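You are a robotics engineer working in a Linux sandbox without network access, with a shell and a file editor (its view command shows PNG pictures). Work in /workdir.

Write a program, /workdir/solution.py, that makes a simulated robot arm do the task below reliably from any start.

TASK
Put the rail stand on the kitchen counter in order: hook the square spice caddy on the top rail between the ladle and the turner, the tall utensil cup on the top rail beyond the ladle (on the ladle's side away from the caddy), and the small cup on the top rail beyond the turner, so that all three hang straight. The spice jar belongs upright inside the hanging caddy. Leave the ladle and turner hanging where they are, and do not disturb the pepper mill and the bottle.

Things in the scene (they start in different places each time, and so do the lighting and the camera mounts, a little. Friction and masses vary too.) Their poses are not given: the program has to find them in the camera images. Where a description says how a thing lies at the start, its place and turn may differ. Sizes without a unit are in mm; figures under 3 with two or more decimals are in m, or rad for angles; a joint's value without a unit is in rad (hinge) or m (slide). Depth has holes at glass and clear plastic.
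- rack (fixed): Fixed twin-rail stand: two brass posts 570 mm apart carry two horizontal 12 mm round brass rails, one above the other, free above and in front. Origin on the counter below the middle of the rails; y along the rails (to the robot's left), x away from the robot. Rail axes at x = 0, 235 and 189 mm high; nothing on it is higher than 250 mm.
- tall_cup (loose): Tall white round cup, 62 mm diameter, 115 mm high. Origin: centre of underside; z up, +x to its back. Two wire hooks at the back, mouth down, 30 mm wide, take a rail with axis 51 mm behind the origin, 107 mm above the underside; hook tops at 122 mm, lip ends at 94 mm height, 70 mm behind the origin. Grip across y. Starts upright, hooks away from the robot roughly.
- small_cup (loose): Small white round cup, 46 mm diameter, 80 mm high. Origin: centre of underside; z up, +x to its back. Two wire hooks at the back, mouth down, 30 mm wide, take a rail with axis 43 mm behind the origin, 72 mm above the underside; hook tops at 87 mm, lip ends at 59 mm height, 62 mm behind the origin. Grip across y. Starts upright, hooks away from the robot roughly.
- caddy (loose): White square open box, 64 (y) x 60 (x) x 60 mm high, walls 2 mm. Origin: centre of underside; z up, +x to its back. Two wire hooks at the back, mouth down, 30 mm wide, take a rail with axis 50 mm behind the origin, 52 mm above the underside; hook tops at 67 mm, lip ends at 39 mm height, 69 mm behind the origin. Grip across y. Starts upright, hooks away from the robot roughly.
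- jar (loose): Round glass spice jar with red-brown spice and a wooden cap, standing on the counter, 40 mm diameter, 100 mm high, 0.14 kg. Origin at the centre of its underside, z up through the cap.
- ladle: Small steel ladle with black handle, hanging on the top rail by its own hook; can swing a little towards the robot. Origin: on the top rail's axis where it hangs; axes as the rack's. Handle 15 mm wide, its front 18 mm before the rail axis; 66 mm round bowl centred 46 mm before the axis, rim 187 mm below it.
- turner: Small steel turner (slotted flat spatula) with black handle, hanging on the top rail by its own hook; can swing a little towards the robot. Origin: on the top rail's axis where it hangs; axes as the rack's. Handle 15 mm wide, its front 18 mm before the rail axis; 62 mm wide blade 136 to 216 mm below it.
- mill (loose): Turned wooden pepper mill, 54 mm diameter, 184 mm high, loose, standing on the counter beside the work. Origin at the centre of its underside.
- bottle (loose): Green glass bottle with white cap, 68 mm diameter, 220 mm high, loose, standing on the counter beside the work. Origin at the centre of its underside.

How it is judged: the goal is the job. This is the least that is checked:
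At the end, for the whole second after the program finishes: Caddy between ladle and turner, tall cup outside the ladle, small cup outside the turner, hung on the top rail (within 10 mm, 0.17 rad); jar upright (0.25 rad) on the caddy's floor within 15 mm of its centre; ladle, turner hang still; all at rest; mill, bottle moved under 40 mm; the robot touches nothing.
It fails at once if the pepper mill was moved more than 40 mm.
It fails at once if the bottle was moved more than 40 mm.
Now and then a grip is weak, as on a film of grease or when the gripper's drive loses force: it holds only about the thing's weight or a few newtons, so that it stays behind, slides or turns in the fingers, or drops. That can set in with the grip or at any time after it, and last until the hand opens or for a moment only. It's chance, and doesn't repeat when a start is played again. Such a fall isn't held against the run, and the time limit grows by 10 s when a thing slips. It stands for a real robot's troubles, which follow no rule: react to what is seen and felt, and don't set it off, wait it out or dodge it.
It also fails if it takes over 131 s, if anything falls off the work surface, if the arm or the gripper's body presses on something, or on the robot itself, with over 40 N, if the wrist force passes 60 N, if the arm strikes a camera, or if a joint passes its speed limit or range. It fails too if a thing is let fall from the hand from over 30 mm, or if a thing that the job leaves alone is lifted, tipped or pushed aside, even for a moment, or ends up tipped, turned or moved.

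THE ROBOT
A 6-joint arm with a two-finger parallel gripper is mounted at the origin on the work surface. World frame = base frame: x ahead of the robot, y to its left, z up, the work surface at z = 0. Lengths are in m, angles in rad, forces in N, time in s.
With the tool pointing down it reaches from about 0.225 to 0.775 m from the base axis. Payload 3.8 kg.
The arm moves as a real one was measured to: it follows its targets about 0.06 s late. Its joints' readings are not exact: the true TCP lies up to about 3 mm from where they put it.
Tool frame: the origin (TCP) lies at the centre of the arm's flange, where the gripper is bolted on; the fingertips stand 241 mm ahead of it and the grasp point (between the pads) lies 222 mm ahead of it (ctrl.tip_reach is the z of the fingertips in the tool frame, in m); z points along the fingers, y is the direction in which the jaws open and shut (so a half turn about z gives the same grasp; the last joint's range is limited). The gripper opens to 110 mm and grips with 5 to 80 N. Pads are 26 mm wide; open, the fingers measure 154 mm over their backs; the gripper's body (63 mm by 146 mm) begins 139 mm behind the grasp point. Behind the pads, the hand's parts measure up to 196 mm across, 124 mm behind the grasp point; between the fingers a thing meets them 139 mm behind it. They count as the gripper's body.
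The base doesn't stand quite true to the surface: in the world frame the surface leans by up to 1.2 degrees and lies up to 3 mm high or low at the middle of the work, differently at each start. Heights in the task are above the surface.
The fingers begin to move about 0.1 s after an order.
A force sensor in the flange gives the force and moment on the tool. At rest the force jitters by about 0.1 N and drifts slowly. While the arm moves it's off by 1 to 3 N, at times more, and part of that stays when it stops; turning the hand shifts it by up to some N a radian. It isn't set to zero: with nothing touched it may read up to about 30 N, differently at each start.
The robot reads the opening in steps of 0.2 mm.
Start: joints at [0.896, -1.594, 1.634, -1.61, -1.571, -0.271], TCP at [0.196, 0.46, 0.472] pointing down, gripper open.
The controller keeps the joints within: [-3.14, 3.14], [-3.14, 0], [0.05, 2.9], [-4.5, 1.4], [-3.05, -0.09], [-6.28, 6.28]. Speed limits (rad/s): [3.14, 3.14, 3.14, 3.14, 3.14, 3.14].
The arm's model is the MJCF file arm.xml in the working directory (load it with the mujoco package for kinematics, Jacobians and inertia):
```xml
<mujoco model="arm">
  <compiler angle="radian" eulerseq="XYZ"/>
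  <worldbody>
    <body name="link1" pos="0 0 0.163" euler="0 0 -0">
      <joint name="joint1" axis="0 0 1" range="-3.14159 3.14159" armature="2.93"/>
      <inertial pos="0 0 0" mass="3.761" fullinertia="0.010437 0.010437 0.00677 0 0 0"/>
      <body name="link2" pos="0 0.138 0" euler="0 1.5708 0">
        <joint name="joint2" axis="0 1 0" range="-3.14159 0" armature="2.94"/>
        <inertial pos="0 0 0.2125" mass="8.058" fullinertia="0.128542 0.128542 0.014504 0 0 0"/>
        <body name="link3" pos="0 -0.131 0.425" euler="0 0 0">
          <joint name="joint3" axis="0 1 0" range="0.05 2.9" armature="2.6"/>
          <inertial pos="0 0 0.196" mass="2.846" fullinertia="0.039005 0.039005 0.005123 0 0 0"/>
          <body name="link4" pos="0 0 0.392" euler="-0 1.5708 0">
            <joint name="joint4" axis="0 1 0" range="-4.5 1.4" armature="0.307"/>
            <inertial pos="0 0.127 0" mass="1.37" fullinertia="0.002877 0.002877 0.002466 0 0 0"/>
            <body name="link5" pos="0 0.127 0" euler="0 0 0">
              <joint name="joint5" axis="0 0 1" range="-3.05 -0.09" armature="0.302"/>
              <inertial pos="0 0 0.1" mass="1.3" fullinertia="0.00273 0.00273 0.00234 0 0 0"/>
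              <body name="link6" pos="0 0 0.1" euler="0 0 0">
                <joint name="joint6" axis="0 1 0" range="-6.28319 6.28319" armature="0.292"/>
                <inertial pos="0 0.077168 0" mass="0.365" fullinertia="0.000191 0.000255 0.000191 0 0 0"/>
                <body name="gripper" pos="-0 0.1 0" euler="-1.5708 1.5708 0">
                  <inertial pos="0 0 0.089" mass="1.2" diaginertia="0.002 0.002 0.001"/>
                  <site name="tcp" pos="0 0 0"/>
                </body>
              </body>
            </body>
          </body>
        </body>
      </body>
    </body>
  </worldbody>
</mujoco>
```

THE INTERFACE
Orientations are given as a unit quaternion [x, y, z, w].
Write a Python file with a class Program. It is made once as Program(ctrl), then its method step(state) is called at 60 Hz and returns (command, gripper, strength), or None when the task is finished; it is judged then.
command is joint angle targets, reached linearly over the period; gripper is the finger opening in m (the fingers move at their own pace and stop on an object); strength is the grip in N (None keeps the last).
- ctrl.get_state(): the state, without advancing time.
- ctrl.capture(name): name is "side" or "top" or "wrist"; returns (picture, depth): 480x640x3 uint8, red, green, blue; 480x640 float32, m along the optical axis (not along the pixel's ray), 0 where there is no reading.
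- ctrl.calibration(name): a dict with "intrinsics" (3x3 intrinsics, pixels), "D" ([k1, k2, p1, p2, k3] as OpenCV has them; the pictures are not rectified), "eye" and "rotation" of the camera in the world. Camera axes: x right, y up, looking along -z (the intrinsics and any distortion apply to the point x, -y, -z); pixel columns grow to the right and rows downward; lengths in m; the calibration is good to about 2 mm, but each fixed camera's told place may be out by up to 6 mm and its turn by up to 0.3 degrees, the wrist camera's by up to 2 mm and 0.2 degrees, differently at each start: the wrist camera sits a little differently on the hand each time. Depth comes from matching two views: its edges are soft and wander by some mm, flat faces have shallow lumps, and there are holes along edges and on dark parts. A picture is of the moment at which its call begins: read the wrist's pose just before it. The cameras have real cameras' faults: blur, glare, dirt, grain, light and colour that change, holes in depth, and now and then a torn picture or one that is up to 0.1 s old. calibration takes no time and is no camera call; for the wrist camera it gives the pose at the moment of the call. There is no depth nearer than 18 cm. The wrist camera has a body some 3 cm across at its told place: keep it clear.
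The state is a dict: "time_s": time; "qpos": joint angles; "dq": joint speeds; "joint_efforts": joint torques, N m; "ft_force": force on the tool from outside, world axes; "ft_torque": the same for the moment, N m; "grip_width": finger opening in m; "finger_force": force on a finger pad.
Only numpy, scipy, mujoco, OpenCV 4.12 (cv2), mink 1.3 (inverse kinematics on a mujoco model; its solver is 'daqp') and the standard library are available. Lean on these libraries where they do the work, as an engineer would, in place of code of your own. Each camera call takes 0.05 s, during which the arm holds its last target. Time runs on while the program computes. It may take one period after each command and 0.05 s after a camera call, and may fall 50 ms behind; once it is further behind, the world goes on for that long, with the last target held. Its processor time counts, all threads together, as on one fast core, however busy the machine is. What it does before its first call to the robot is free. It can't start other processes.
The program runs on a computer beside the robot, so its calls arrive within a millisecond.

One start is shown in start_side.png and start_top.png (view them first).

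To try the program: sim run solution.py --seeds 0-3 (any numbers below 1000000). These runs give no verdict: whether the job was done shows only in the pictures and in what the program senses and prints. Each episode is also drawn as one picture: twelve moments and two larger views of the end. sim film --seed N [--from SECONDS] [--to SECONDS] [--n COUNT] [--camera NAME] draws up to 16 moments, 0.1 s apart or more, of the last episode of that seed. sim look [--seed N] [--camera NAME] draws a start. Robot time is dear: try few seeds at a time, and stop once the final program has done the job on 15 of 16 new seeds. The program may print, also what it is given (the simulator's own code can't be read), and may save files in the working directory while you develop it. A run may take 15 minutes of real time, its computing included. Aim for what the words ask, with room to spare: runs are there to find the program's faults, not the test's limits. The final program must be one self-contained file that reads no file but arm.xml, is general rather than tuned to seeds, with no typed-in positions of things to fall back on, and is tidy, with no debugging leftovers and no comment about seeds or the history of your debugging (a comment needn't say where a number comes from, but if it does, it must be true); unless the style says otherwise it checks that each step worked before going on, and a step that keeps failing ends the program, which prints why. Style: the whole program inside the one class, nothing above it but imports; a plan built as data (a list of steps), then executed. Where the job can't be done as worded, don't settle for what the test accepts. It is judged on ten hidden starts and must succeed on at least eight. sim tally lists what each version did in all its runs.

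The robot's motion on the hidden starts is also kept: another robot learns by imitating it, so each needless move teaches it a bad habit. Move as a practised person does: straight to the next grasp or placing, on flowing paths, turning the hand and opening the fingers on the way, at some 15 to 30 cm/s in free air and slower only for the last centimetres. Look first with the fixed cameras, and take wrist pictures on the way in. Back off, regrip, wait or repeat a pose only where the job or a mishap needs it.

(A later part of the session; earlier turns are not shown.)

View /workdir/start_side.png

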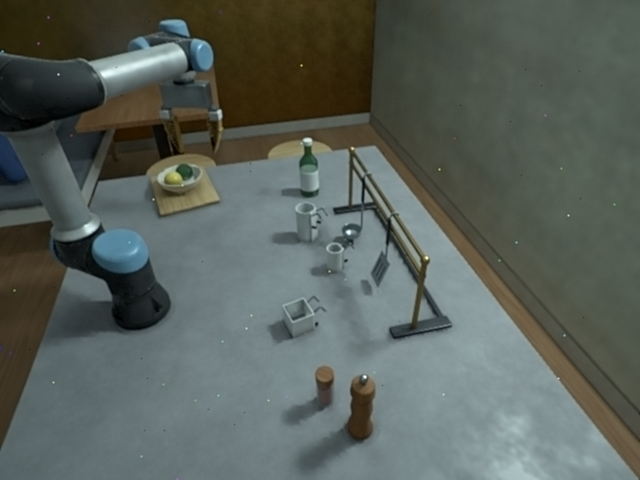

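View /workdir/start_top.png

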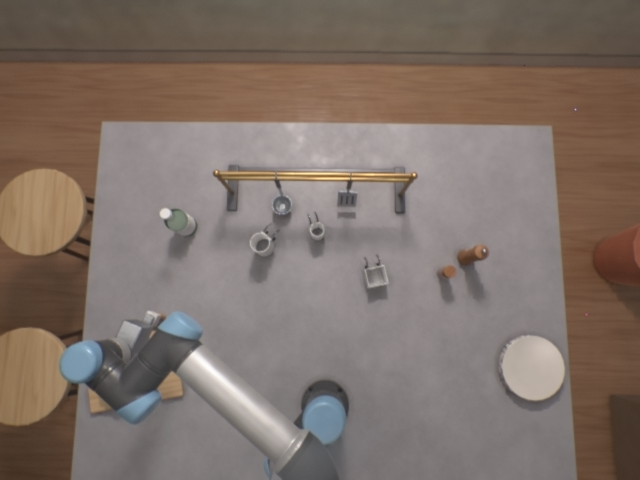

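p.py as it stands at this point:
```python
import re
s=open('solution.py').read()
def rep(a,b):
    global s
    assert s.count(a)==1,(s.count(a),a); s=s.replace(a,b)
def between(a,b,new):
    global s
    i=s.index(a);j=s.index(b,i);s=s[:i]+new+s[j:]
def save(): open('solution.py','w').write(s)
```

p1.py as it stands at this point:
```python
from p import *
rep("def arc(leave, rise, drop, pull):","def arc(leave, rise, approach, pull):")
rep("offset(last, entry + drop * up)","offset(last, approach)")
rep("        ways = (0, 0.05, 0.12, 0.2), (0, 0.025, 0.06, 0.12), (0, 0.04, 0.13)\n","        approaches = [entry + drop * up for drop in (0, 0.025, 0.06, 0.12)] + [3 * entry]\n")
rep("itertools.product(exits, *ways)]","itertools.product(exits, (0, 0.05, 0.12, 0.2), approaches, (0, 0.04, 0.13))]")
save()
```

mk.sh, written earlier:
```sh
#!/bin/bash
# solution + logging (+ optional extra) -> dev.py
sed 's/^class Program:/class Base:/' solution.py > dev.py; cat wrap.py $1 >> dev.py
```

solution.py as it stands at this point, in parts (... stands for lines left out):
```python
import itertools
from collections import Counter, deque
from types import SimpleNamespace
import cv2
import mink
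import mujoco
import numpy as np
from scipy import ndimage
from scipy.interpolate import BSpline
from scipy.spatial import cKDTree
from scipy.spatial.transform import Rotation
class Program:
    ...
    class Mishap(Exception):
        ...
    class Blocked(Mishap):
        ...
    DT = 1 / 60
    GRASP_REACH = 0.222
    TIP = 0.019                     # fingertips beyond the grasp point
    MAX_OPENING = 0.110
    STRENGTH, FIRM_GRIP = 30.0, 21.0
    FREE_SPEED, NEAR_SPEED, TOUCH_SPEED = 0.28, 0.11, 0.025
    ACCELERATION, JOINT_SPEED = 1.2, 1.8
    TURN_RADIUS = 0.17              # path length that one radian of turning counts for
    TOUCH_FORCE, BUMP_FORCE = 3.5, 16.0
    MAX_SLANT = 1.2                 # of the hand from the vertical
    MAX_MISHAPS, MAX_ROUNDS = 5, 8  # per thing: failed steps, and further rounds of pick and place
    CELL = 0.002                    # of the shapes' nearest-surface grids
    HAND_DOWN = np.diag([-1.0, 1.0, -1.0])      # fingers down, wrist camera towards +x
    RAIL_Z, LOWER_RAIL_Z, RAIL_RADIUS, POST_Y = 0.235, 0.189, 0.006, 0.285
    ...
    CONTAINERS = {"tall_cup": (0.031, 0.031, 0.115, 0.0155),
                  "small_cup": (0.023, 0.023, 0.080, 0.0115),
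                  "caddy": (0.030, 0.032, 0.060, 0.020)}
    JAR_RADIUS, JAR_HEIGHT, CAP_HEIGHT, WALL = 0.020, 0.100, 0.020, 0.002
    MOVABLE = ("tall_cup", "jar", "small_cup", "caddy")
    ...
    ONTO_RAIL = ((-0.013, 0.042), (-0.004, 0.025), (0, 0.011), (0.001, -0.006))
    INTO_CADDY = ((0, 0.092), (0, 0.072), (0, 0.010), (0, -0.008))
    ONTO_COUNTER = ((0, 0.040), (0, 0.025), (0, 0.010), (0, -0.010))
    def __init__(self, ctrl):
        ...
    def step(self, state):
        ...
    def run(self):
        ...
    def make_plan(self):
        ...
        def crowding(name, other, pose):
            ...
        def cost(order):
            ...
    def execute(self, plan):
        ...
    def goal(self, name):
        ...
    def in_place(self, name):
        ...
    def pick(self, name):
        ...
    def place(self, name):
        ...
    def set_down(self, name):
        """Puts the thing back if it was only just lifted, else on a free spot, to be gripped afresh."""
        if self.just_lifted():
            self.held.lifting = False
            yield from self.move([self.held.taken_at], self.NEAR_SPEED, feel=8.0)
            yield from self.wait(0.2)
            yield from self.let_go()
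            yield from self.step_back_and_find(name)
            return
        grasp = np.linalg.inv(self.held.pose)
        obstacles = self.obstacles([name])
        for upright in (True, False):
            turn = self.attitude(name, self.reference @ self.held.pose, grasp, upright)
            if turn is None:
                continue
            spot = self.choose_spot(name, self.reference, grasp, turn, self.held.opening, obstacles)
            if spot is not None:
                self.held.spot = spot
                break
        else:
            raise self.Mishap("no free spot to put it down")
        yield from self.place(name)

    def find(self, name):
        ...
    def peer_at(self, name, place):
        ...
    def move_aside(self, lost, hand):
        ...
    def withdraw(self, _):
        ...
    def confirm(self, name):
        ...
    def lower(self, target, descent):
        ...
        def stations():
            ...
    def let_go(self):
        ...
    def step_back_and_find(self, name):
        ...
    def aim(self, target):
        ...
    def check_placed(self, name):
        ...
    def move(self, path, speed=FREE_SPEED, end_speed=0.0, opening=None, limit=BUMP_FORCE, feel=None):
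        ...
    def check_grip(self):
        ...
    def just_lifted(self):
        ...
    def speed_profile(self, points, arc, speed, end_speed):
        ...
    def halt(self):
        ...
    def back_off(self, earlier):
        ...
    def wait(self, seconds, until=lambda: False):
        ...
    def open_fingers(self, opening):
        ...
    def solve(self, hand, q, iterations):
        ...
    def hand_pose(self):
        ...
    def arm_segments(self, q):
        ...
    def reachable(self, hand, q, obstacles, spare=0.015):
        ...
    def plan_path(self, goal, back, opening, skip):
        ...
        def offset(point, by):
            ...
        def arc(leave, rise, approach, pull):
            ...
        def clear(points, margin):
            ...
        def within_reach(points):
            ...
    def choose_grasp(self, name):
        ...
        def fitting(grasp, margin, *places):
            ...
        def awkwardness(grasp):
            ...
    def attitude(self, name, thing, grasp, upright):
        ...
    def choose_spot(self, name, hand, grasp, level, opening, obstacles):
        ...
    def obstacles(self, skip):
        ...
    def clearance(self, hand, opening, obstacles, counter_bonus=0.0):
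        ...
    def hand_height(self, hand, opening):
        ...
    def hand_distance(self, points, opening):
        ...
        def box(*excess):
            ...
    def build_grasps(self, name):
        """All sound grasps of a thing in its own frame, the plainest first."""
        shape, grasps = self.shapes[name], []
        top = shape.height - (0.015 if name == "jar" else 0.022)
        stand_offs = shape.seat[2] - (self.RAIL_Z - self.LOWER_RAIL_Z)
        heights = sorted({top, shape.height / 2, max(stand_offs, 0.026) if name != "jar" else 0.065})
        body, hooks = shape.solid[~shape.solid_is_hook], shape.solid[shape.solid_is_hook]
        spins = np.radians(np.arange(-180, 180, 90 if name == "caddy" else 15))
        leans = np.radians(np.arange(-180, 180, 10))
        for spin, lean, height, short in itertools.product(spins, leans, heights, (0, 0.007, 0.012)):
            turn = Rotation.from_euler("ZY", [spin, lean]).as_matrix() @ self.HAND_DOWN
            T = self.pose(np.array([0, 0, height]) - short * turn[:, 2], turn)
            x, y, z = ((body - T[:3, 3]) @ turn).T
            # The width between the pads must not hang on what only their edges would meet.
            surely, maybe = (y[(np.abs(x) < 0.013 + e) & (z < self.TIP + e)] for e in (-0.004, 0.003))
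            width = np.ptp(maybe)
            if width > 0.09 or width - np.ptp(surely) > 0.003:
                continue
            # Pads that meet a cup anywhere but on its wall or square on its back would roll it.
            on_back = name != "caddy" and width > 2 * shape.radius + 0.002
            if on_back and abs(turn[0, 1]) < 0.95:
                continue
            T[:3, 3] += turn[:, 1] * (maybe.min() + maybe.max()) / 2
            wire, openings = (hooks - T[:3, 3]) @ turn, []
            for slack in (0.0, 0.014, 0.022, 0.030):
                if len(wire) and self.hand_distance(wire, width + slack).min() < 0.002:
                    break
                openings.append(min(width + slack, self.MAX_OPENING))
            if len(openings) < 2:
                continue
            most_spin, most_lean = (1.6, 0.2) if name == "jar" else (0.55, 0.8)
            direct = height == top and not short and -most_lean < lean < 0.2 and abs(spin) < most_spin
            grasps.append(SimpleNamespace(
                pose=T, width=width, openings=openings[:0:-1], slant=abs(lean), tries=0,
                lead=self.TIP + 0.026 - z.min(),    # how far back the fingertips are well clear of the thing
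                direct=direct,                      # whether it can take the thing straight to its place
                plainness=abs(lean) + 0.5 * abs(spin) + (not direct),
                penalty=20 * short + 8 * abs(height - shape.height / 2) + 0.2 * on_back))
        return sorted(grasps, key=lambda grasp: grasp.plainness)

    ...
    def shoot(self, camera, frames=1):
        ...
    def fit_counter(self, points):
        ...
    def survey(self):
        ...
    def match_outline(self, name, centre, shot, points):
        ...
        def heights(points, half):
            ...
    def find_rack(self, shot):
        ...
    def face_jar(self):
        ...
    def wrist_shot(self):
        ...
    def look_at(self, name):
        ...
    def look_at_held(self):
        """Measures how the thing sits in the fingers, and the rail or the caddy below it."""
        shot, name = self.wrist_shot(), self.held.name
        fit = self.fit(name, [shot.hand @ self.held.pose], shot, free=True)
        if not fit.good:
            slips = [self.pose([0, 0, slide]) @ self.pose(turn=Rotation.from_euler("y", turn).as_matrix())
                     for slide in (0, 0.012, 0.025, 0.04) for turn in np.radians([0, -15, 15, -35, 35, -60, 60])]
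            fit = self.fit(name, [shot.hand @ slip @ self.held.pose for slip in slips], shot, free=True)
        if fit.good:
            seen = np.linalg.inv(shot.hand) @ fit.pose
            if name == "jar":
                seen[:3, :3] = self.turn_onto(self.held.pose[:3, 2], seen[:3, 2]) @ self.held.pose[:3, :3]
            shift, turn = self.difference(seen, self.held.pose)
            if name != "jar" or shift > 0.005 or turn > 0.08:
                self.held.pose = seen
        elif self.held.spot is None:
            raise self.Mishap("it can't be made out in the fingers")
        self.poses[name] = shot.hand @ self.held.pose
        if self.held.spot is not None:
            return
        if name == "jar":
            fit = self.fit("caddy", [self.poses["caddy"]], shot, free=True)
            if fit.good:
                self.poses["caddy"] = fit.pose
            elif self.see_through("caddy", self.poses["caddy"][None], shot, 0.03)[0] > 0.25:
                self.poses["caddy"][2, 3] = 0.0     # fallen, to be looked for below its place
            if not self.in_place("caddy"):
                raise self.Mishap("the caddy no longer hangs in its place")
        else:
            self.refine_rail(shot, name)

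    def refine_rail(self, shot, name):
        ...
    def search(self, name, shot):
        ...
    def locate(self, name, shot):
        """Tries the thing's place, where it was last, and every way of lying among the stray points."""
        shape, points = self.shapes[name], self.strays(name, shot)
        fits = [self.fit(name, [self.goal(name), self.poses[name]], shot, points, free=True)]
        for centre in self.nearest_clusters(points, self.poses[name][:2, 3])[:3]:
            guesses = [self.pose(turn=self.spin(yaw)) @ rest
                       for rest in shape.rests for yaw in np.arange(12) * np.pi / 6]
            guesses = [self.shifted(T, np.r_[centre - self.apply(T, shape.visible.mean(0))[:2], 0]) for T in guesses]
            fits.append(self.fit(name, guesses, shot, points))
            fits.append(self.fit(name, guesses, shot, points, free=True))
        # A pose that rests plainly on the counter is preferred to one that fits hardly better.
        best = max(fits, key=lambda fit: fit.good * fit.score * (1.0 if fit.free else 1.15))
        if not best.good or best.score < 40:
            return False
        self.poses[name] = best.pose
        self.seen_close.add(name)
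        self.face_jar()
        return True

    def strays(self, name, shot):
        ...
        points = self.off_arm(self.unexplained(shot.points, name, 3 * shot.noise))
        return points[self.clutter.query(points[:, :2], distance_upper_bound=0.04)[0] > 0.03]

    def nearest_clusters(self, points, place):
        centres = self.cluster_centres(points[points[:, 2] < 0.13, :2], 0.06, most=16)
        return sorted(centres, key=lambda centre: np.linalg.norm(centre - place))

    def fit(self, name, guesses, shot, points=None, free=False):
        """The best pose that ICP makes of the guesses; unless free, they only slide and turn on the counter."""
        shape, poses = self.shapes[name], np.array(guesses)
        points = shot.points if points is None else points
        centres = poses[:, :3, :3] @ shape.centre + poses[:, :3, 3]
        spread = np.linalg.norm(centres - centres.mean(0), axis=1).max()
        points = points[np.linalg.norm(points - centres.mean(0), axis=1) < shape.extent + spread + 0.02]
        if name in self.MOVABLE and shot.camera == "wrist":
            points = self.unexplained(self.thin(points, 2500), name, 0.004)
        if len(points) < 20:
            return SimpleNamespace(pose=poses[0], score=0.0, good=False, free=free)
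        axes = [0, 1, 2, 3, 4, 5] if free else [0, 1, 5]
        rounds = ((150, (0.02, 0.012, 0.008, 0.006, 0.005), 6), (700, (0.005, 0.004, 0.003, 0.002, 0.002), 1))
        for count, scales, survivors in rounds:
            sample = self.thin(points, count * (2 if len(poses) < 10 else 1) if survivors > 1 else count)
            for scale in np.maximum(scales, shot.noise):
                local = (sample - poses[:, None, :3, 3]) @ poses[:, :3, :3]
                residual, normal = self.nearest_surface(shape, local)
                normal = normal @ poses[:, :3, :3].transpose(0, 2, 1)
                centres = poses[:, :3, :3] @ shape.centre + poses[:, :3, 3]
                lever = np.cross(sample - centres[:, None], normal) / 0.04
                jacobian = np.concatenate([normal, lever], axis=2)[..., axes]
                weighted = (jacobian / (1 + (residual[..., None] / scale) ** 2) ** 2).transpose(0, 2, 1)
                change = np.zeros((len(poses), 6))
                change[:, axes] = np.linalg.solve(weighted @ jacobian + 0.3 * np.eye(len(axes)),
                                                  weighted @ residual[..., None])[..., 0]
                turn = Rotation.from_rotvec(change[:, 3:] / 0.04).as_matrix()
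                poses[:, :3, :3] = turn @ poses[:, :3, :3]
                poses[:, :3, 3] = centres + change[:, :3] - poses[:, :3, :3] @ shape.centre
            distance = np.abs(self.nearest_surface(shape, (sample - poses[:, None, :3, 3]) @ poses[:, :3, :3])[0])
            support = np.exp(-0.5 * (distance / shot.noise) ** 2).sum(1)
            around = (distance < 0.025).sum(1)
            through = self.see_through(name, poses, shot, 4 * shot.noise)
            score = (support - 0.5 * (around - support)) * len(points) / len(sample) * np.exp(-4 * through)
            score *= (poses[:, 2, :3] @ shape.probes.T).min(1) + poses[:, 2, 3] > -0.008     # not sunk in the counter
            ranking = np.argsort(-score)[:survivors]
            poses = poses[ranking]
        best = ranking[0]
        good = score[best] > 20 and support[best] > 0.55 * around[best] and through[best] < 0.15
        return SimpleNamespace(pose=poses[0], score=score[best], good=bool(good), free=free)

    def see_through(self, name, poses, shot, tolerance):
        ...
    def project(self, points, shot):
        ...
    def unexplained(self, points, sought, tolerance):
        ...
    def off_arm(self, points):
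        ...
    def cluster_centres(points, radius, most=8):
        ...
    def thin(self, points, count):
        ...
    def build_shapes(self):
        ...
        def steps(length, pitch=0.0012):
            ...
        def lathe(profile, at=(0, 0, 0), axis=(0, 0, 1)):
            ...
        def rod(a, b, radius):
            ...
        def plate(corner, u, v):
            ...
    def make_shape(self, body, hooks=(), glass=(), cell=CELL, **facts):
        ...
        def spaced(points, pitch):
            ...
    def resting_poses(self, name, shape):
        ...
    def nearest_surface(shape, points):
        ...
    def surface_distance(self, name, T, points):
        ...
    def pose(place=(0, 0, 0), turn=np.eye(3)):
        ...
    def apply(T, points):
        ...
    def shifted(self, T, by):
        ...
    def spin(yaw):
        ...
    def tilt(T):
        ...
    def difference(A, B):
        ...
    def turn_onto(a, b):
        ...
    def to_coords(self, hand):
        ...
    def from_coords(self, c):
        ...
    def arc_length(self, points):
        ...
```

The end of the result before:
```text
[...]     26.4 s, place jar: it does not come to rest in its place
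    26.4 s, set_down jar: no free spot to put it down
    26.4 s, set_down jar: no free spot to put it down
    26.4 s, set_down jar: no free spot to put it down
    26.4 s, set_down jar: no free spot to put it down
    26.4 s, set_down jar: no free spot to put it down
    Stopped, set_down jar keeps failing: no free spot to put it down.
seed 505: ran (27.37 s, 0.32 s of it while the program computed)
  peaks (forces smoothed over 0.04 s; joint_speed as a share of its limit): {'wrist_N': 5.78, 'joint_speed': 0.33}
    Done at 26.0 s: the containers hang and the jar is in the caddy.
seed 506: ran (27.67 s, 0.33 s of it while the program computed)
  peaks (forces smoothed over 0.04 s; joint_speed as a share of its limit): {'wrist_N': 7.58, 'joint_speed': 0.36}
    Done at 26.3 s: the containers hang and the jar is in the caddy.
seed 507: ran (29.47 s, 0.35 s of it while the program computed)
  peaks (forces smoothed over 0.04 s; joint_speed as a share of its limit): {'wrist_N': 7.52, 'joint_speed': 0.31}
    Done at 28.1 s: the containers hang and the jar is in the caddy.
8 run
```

```bash
cd /workdir; ls pics | grep 504; sim film --seed 504 --from 18 --to 27 --n 16 --camera wrist; sim film --seed 504 --from 18 --to 27 --n 16 --camera side; cp pics/film_*_504.png d/f504.png
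```

View /workdir/d/f504.png

```text
film_81_504.png
picture: /workdir/pics/part_9_504.png
picture: /workdir/pics/part_10_504.png
```

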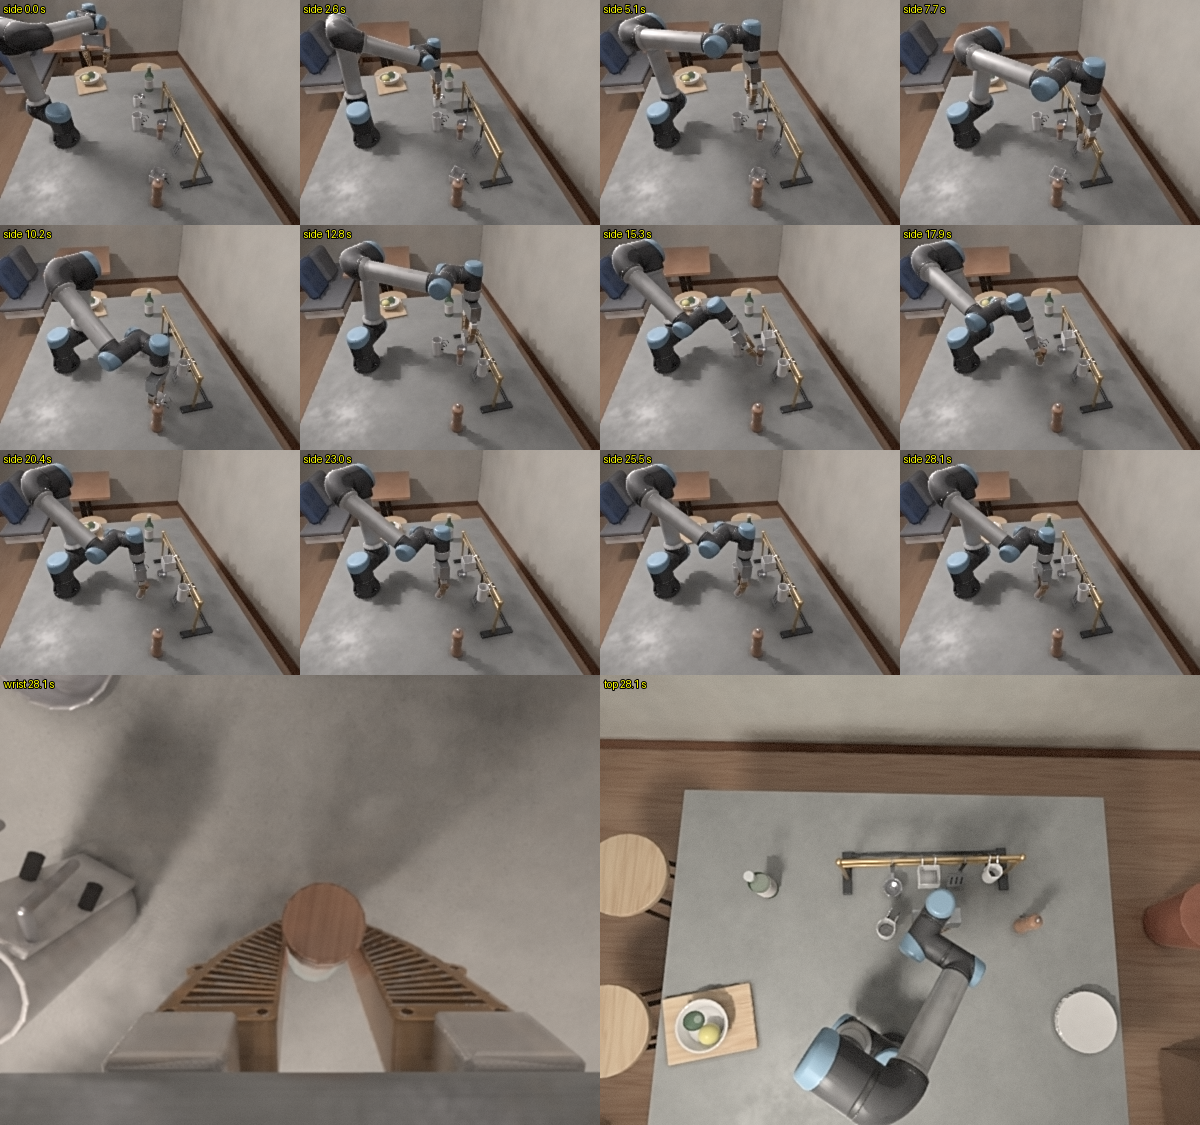

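View /workdir/pics/part_9_504.png

```bash
cd /workdir; rm -f d/r_*; ./mk.sh; sim run dev.py --seeds 504 | sed -n '3p;/PLACED caddy/,$p'
```

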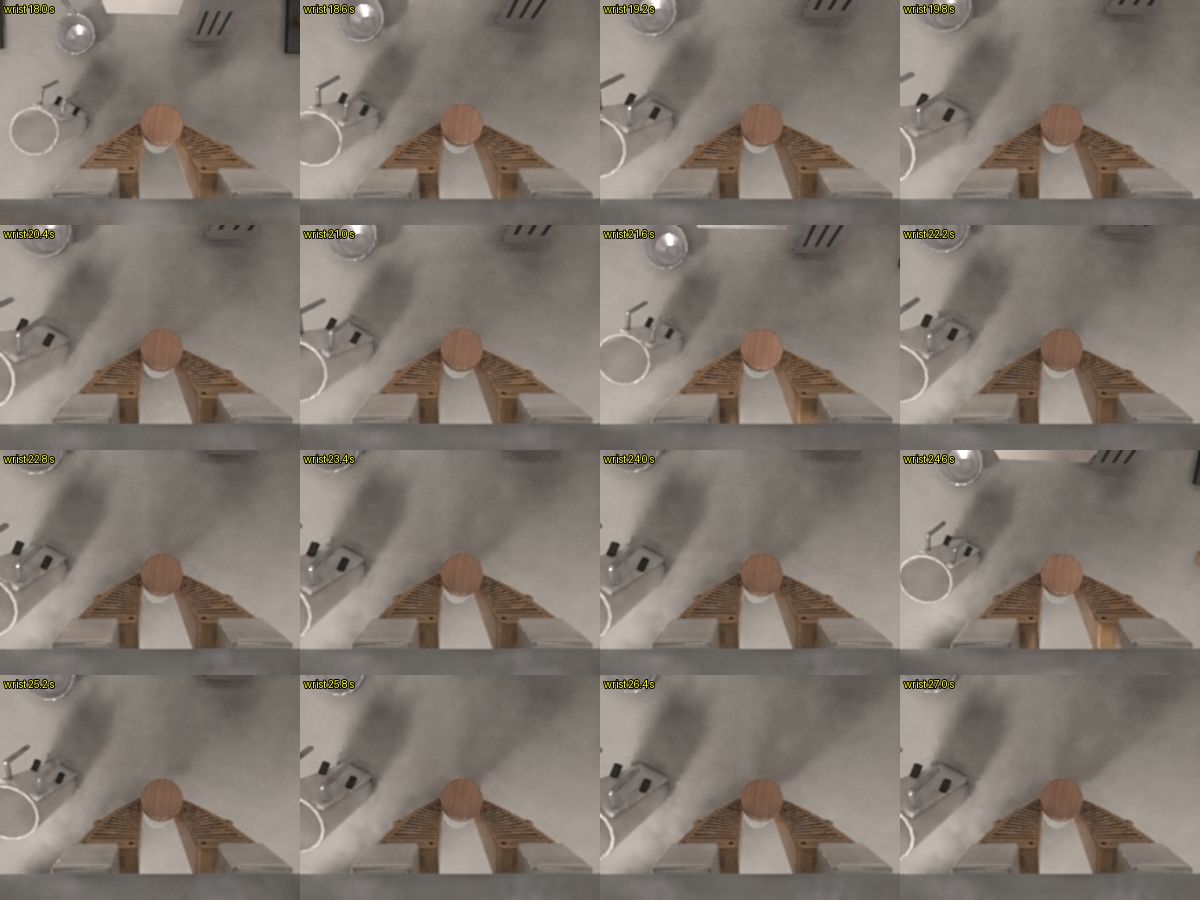

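```text
  printed:
    13.43 PLACED caddy [ 0.5 -0.1  0.2] [ 0.2 -0.4  0.1]
    13.43 GRASP jar plain 1.52 slant 0.52 w 0.040 open 0.070 at [543.9 -82.5   0. ] tilt 0.00 ('spot', array([ 420.3, -130. ,   -0. ]), np.float64(0.0))
       gap 0.48 at 13.43
    14.99  fit jar 1 w d [-1.6 -0.1  0. ] [ 0.   0.  -3.3] sc 515 lift 1.2 
    17.52  fit jar 1 w d [ 30.4   4.6 -13.1] [ -4.7 -31.4  19. ] sc 13 lift -0.1 BAD
    17.52  fit jar 28 w d [ 31.   12.3 -10.5] [  7.8 -33.9  -5. ] sc 15 lift -0.1 BAD
    18.64  halt gap [ 0.   0.  -0.3] F [-1.7 -0.  12.8]
    19.71  fit jar 2 w d [-156.4  -19.  -183.5] [  1.1   1.  -21.5] sc 701 lift -0.1 
    19.71 GRASP jar plain 0.00 slant 0.00 w 0.040 open 0.070 at [ 420.6 -128.2    0. ] tilt 0.00 
       gap 0.17 at 19.71
    20.68  fit jar 1 w d [-1.8  0.9  0. ] [  0.    0.  -19.8] sc 536 lift -1.1 
    23.57  fit jar 1 w d [0.2 0.1 0.4] [-1.   0.2  2.7] sc 1049 lift 0.1 
    23.57  fit caddy 1 w d [-0.8  0.4  0.1] [-0.3 -0.3 -0.1] sc 542 lift 0.1 
    25.23  halt gap [-0.   0.  -0.5] F [0.7 0.1 6.5]
    25.49  fit jar 2 w d [0.7 0.7 0.4] [ -0.1   0.  -10.6] sc 666 lift -0.2 
    25.49 PLACED jar [ 0.7  0.7 -0.1] [ -0.1   0.  -10.6]
    25.49 GRASP tall_cup plain 0.00 slant 0.00 w 0.060 open 0.090 at [420.9  28.1   0. ] tilt 0.00 
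    26.91  fit tall_cup 5 w d [3.1 1.3 0. ] [ 0.   0.  -6.5] sc 1068 lift -0.1 
    29.49  fit tall_cup 1 w d [0.8 2.2 1.2] [-0.1 -0.  -0.6] sc 1385 lift -0.0 
    29.49  rail dx -3.9 dyaw -0.16
    30.66  halt gap [1.  0.  1.3] F [2.6 0.5 6.5]
    30.91  fit tall_cup 2 w d [ 1.1  0.8 -0.6] [ 0.3 -0.5 -0.2] sc 997 lift -0.1 
    30.91 PLACED tall_cup [1.1 0.1 1.2] [ 0.3 -0.6 -0.3]
    31.89 confirm tall_cup [0.02, 0.0]
    31.89 confirm small_cup [0.0, 0.02]
    31.89 confirm caddy [0.0, 0.0]
    31.89 confirm jar [0.02, 0.01]
    Done at 31.9 s: the containers hang and the jar is in the caddy.
seed 504 drawn, picture: /workdir/pics/film_82_504.png
1 run
```

```bash
cd /workdir; cat > p1.py <<'E'
from p import *
rep('''        fit = self.fit(name, [shot.hand @ self.held.pose], shot, free=True)
''','''        # A thing deep in the fingers is too near for depth: the few points there are the fingers' edges.
        fit = self.fit(name, [shot.hand @ self.held.pose], shot, free=True, least=200)
''')
rep("for slip in slips], shot, free=True)","for slip in slips], shot, free=True, least=200)")
rep("points=None, free=False):","points=None, free=False, least=40):")
rep("good = score[best] > 20 and","good = score[best] > least and")
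rep("if not best.good or best.score < 40:","if not best.good:")
rep('''            most_spin, most_lean = (1.6, 0.2) if name == "jar" else (0.55, 0.8)
            direct = height == top and not short and -most_lean < lean < 0.2 and abs(spin) < most_spin
''','''            most_spin, most_lean = (1.6, 0.55) if name == "jar" else (0.55, 0.8)
            rim_room = 0.007 if name == "jar" and lean < -0.2 else 0        # leaning fingertips reach lower
            direct = height == top and short == rim_room and -most_lean < lean < 0.2 and abs(spin) < most_spin
''')
rep('''        else:
            raise self.Mishap("no free spot to put it down")
        yield from self.place(name)
''','''        else:
            if self.apply(self.reference @ self.held.pose, self.shapes[name].hull)[:, 2].min() > 0.01:
                raise self.Mishap("no free spot to put it down")
            yield from self.let_go()                # it is on the counter as it is
            yield from self.step_back_and_find(name)
            return
        yield from self.place(name)
''')
save()
E
python p1.py; awk 'length>120' solution.py; export OMP_NUM_THREADS=1 OPENBLAS_NUM_THREADS=1; python offc.py 3 & python offd.py 1 | tail -6; wait; ./mk.sh; sim run dev.py --seeds 504 | sed -n '1,4p;/PLACED caddy/,$p'
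```

```text
empty held hand L t_pick t_carry slant
[[  7.    12.95  10.62   1.11  28.2   23.31   0.  ]
 [ 11.05  12.96  19.83   1.13  29.05  24.13   0.  ]
 [ 15.    13.32  37.12   1.24  33.15  31.53   0.  ]
 [ 30.17  34.07  63.75   1.34  38.11  58.16   0.  ]
 [ 30.17  37.14 101.74   1.43  49.13 232.9    0.35]]
restage small_cup [0.3903 0.2573]
restage caddy [0.5546 0.0713]
empty held hand L t_pick t_carry slant
[[  7.    12.95   8.11   1.11  26.57  23.36   0.  ]
 [ 11.05  12.96  16.6    1.13  29.19  25.27   0.  ]
 [ 15.    13.33  40.77   1.23  34.01  33.27   0.  ]
 [ 30.17  35.32  54.     1.33  38.73  55.     0.  ]
 [ 31.51  37.14 101.44   1.56 171.5  126.06   0.52]]
seed 504: ran (26.95 s, 0.3 s of it while the program computed)
  peaks (forces smoothed over 0.04 s; joint_speed as a share of its limit): {'wrist_N': 4.46, 'joint_speed': 0.53}
  printed:
    id 26155_12219
    13.32 PLACED caddy [ 0.6 -0.2  0.2] [ 0.2 -0.3  0.1]
    13.32 GRASP jar plain 0.35 slant 0.35 w 0.040 open 0.070 at [544.  -82.2   0. ] tilt 0.00 
    14.40  fit jar 1 w d [-1.7  0.4  0. ] [  0.    0.  -18.8] sc 477 lift 0.8 
    17.32  fit jar 1 w d [-0.8 -0.1  0.4] [ -0.6  -0.1 -17.8] sc 871 lift 0.1 
    17.32  fit caddy 1 w d [0.4 4.8 1.9] [ 3.6 -0.9 -1.4] sc 61 lift 0.1 
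    18.98  halt gap [ 0.   0.  -1.6] F [-0.3  0.6  5.9]
    19.25  fit jar 2 w d [-1.   0.6 -0.5] [-3.4  1.2  0.1] sc 552 lift -0.3 
    19.25 PLACED jar [-1.   0.6 -2.1] [-3.4  1.2  0.1]
    19.25 GRASP tall_cup plain 0.00 slant 0.00 w 0.060 open 0.090 at [420.9  28.8   0. ] tilt 0.00 
    20.62  fit tall_cup 5 w d [3.2 0.3 0. ] [ 0.   0.  -5.9] sc 1092 lift -0.8 
    23.18  fit tall_cup 1 w d [0.8 2.1 1.1] [-0.1  0.  -0.7] sc 1355 lift -0.0 
    23.18  rail dx -4.2 dyaw 0.01
    24.37  halt gap [0.7 0.2 0.8] F [-1.4  2.   5.4]
    24.62  fit tall_cup 2 w d [3.2 0.8 0.6] [ 0.3 -1.9 -0.7] sc 1064 lift -0.1 
    24.62 PLACED tall_cup [ 0.4 -0.2  3. ] [ 0.3 -1.9 -0.7]
    25.60 confirm tall_cup [0.02, 0.0]
    25.60 confirm small_cup [0.0, 0.01]
    25.60 confirm caddy [0.01, 0.0]
    25.60 confirm jar [0.02, 0.0]
    Done at 25.6 s: the containers hang and the jar is in the caddy.
seed 504 drawn, picture: /workdir/pics/film_83_504.png
1 run
```

```bash
cd /workdir; sed -i 's/fit = self.fit("caddy", \[self.poses\["caddy"\]\], shot, free=True)/fit = self.fit("caddy", [self.poses["caddy"]], shot, free=True, least=200)/' solution.py; grep -c "least=200" solution.py; md5sum solution.py; sim run solution.py --seeds 600-607 | grep -v -E "printed|drawn"
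```

```text
3
bb58121018d34e9d95d7b9ceeffa3b3c  solution.py
seed 600: ran (27.78 s, 0.3 s of it while the program computed)
  peaks (forces smoothed over 0.04 s; joint_speed as a share of its limit): {'wrist_N': 8.61, 'joint_speed': 0.32}
    Done at 26.4 s: the containers hang and the jar is in the caddy.
seed 601: ran (27.61 s, 0.36 s of it while the program computed)
  peaks (forces smoothed over 0.04 s; joint_speed as a share of its limit): {'wrist_N': 7.5, 'joint_speed': 0.38}
    Done at 26.3 s: the containers hang and the jar is in the caddy.
seed 602: ran (30.07 s, 0.32 s of it while the program computed)
  peaks (forces smoothed over 0.04 s; joint_speed as a share of its limit): {'wrist_N': 7.69, 'joint_speed': 0.37}
    Done at 28.7 s: the containers hang and the jar is in the caddy.
seed 603: ran (27.67 s, 0.33 s of it while the program computed)
  peaks (forces smoothed over 0.04 s; joint_speed as a share of its limit): {'wrist_N': 7.1, 'joint_speed': 0.35}
    Done at 26.3 s: the containers hang and the jar is in the caddy.
seed 604: ran (28.38 s, 0.38 s of it while the program computed)
  peaks (forces smoothed over 0.04 s; joint_speed as a share of its limit): {'wrist_N': 7.33, 'joint_speed': 0.31}
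    Done at 27.0 s: the containers hang and the jar is in the caddy.
seed 605: ran (27.66 s, 0.33 s of it while the program computed)
  peaks (forces smoothed over 0.04 s; joint_speed as a share of its limit): {'wrist_N': 6.67, 'joint_speed': 0.36}
    Done at 26.3 s: the containers hang and the jar is in the caddy.
seed 606: ran (28.81 s, 0.38 s of it while the program computed)
  peaks (forces smoothed over 0.04 s; joint_speed as a share of its limit): {'wrist_N': 7.68, 'joint_speed': 0.35}
    Done at 27.5 s: the containers hang and the jar is in the caddy.
seed 607: ran (29.82 s, 0.33 s of it while the program computed)
  peaks (forces smoothed over 0.04 s; joint_speed as a share of its limit): {'wrist_N': 7.12, 'joint_speed': 0.3}
    Done at 28.5 s: the containers hang and the jar is in the caddy.
8 run
```

```bash
cd /workdir; sim run solution.py --seeds 608-615 | grep -v -E "printed|drawn"; python - <<'E'
import cv2,glob,numpy as np
for k,rng in enumerate((range(600,608),range(608,616))):
    r=[]
    for s in rng:
        im=cv2.imread(glob.glob(f'pics/film_*_{s}.png')[0])
        t=np.hstack([cv2.resize(im[0:225,0:300],(400,300)),cv2.resize(im[450:675,900:1200],(400,300)),cv2.resize(im[675:,:600],(400,300))]);cv2.putText(t,str(s),(5,290),0,.8,(0,255,255),2);r.append(t)
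    cv2.imwrite(f'd/end{k}.png',np.vstack([np.hstack(r[i:i+2]) for i in range(0,8,2)]))
E
```

View /workdir/d/end0.png

View /workdir/d/end1.png

```text
seed 608: ran (29.5 s, 0.3 s of it while the program computed)
  peaks (forces smoothed over 0.04 s; joint_speed as a share of its limit): {'wrist_N': 7.98, 'joint_speed': 0.32}
    Done at 28.1 s: the containers hang and the jar is in the caddy.
seed 609: ran (27.72 s, 0.35 s of it while the program computed)
  peaks (forces smoothed over 0.04 s; joint_speed as a share of its limit): {'wrist_N': 8.51, 'joint_speed': 0.41}
    Done at 26.4 s: the containers hang and the jar is in the caddy.
seed 610: ran (27.97 s, 0.33 s of it while the program computed)
  peaks (forces smoothed over 0.04 s; joint_speed as a share of its limit): {'wrist_N': 7.77, 'joint_speed': 0.36}
    Done at 26.6 s: the containers hang and the jar is in the caddy.
seed 611: ran (34.06 s, 0.54 s of it while the program computed)
  peaks (forces smoothed over 0.04 s; joint_speed as a share of its limit): {'wrist_N': 16.39, 'joint_speed': 0.33}
    11.6 s, place small_cup: the grip went weak
    Done at 32.7 s: the containers hang and the jar is in the caddy.
seed 612: ran (27.86 s, 0.28 s of it while the program computed)
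  peaks (forces smoothed over 0.04 s; joint_speed as a share of its limit): {'wrist_N': 7.64, 'joint_speed': 0.41}
    Done at 26.5 s: the containers hang and the jar is in the caddy.
seed 613: ran (29.83 s, 0.35 s of it while the program computed)
  peaks (forces smoothed over 0.04 s; joint_speed as a share of its limit): {'wrist_N': 7.05, 'joint_speed': 0.34}
    Done at 28.5 s: the containers hang and the jar is in the caddy.
seed 614: ran (27.61 s, 0.31 s of it while the program computed)
  peaks (forces smoothed over 0.04 s; joint_speed as a share of its limit): {'wrist_N': 5.79, 'joint_speed': 0.32}
    Done at 26.3 s: the containers hang and the jar is in the caddy.
seed 615: ran (29.8 s, 0.37 s of it while the program computed)
  peaks (forces smoothed over 0.04 s; joint_speed as a share of its limit): {'wrist_N': 7.16, 'joint_speed': 0.3}
    Done at 28.4 s: the containers hang and the jar is in the caddy.
8 run
```

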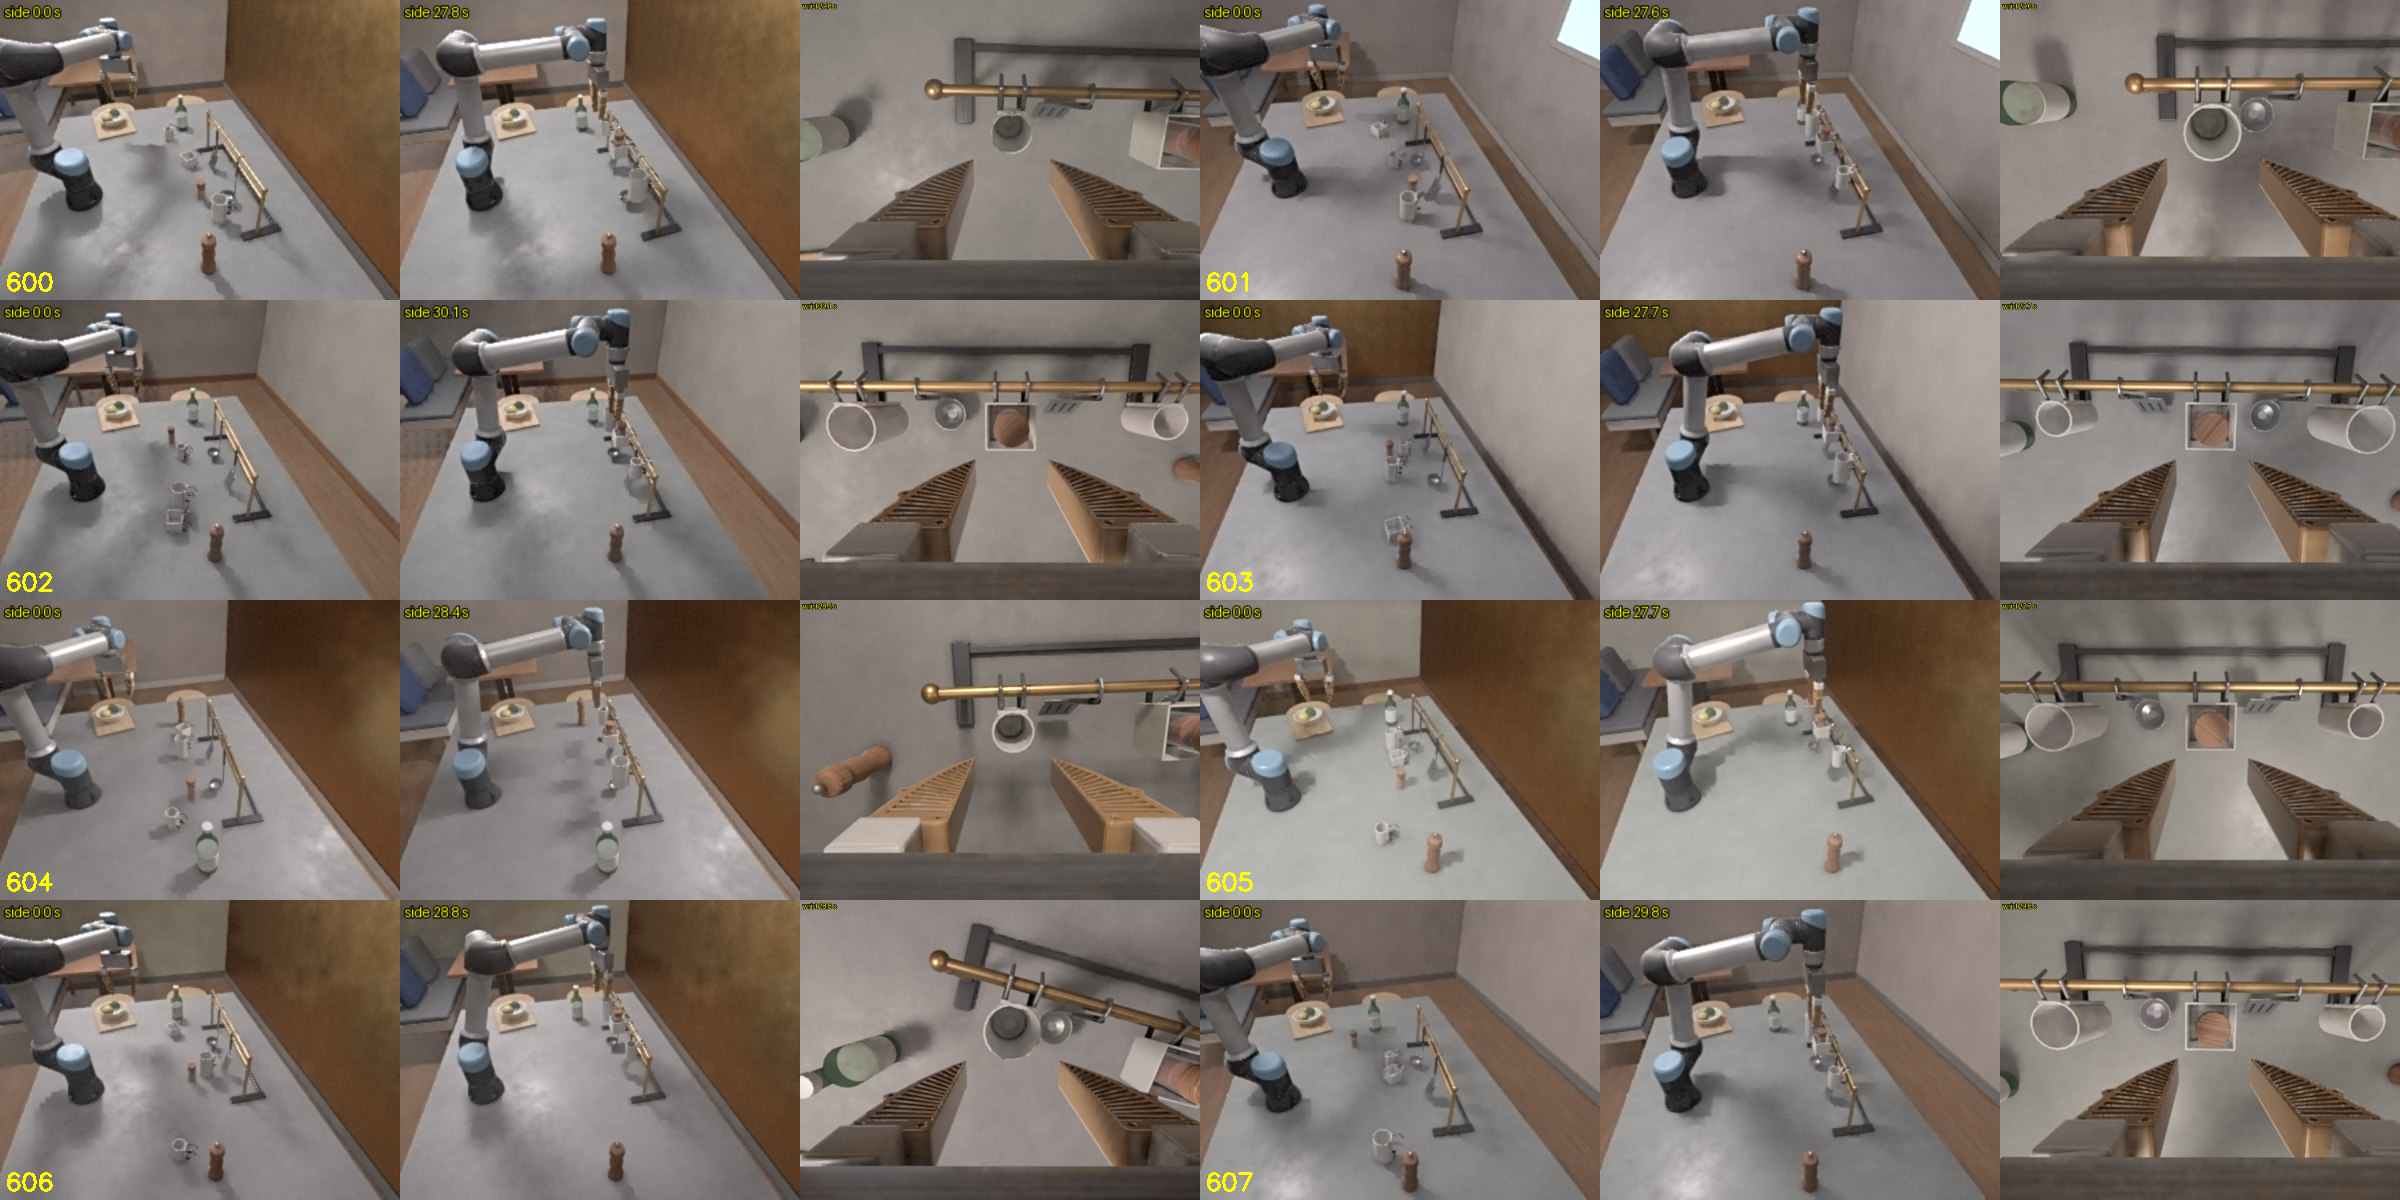

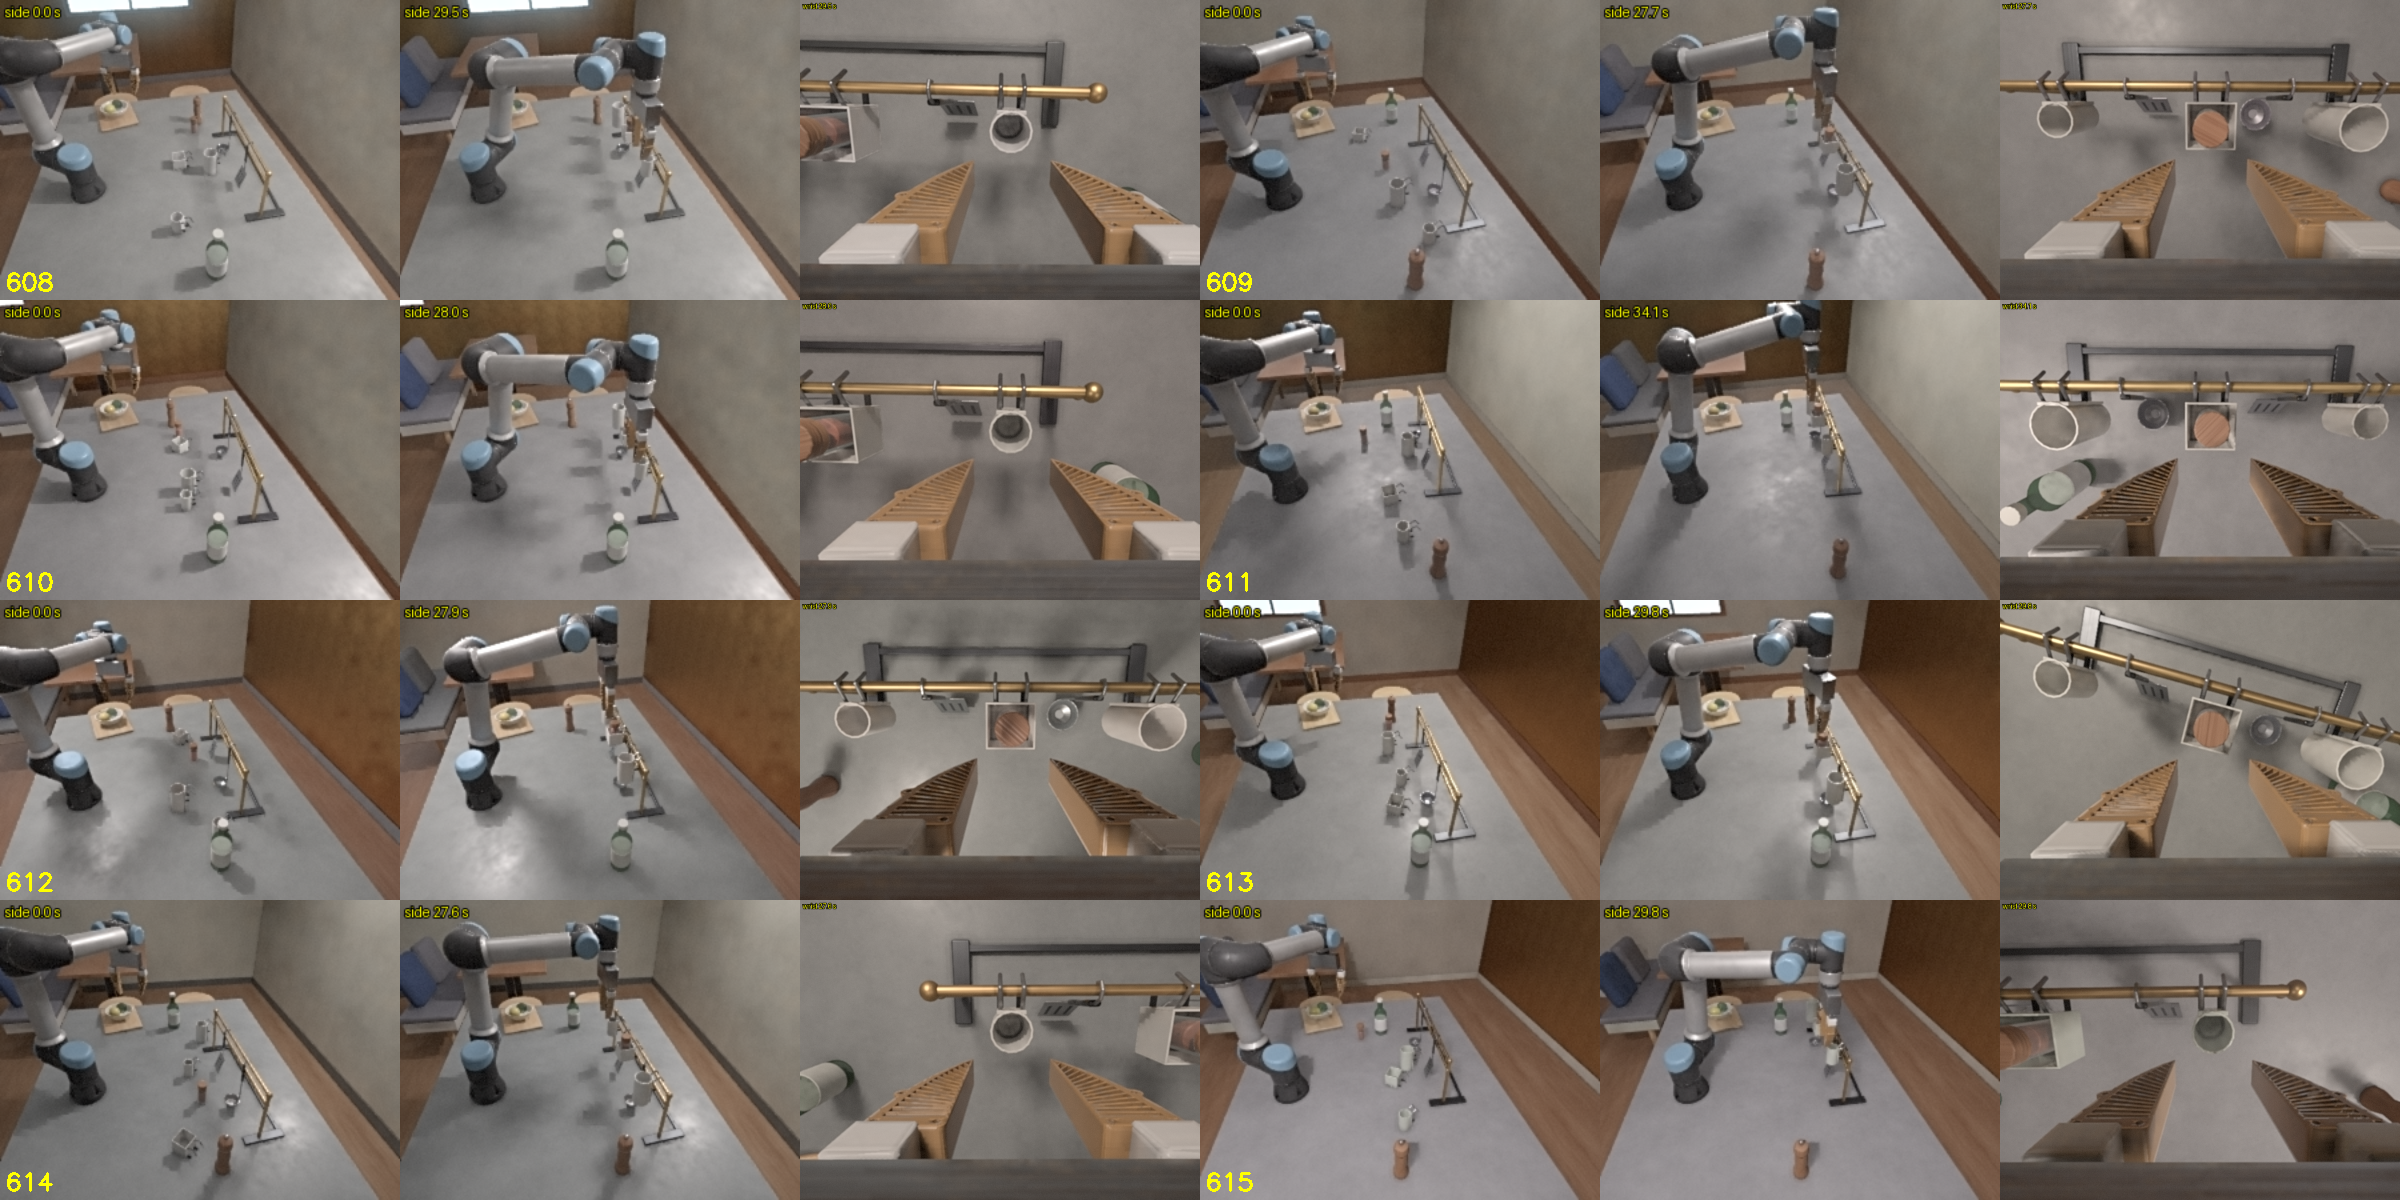

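```bash
cd /workdir; md5sum solution.py; mkdir -p /tmp/dev; mv d cap.py e1.py dev.py drop.py wrap.py mk.sh off*.py p.py p1.py sh.py tr.py u.py v.py v2.py __pycache__ /tmp/dev/ 2>/dev/null; ls; grep -n -i -E "seed|debug|pickle|open\(" solution.py; sim tally | tail -40
```

```text
bb58121018d34e9d95d7b9ceeffa3b3c  solution.py
arm.xml
pics
solution.py
start_side.png
start_top.png
1043:            tree, seeds = cKDTree(points), points[::len(points) // 100 + 1]
1044:            centre = seeds[tree.query_ball_point(seeds, radius, return_length=True).argmax()]
versions 1-5: 16 runs
version 6, dev.py: 3 runs, on seeds 5,7-8; peak wrist force 17 N, highest fall 170 mm, largest shift of a thing to be left alone 0 mm
version 7, dev.py: 3 runs, on seeds 5,8-9; peak wrist force 43 N, highest fall 186 mm, largest shift of a thing to be left alone 0 mm
version 8, solution.py: 4 runs, on seeds 100-103; peak wrist force 8 N, highest fall 85 mm, largest shift of a thing to be left alone 0 mm
version 9, dev.py: 1 runs, on seeds 102; peak wrist force 6 N, highest fall 0 mm, largest shift of a thing to be left alone 0 mm
version 10, solution.py: 8 runs, on seeds 200-207; peak wrist force 13 N, highest fall 100 mm, largest shift of a thing to be left alone 0 mm
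version 11, solution.py: 8 runs, on seeds 204,300-306; peak wrist force 10 N, highest fall 0 mm, largest shift of a thing to be left alone 0 mm
version 12, cap.py: 25 runs, on seeds 306,400-423; peak wrist force 0 N, highest fall 0 mm, largest shift of a thing to be left alone 0 mm
version 13, solution.py: 5 runs, on seeds 306,412-415; peak wrist force 9 N, highest fall 0 mm, largest shift of a thing to be left alone 0 mm
version 14, solution.py: 8 runs, on seeds 500-507; peak wrist force 8 N, highest fall 0 mm, largest shift of a thing to be left alone 0 mm
version 15, dev.py: 1 runs, on seeds 504; peak wrist force 10 N, highest fall 0 mm, largest shift of a thing to be left alone 0 mm
version 16, dev.py: 1 runs, on seeds 504; peak wrist force 4 N, highest fall 0 mm, largest shift of a thing to be left alone 0 mm
version 17, solution.py as it stands: 16 runs, on seeds 600-615; peak wrist force 16 N, highest fall 0 mm, largest shift of a thing to be left alone 0 mm
```

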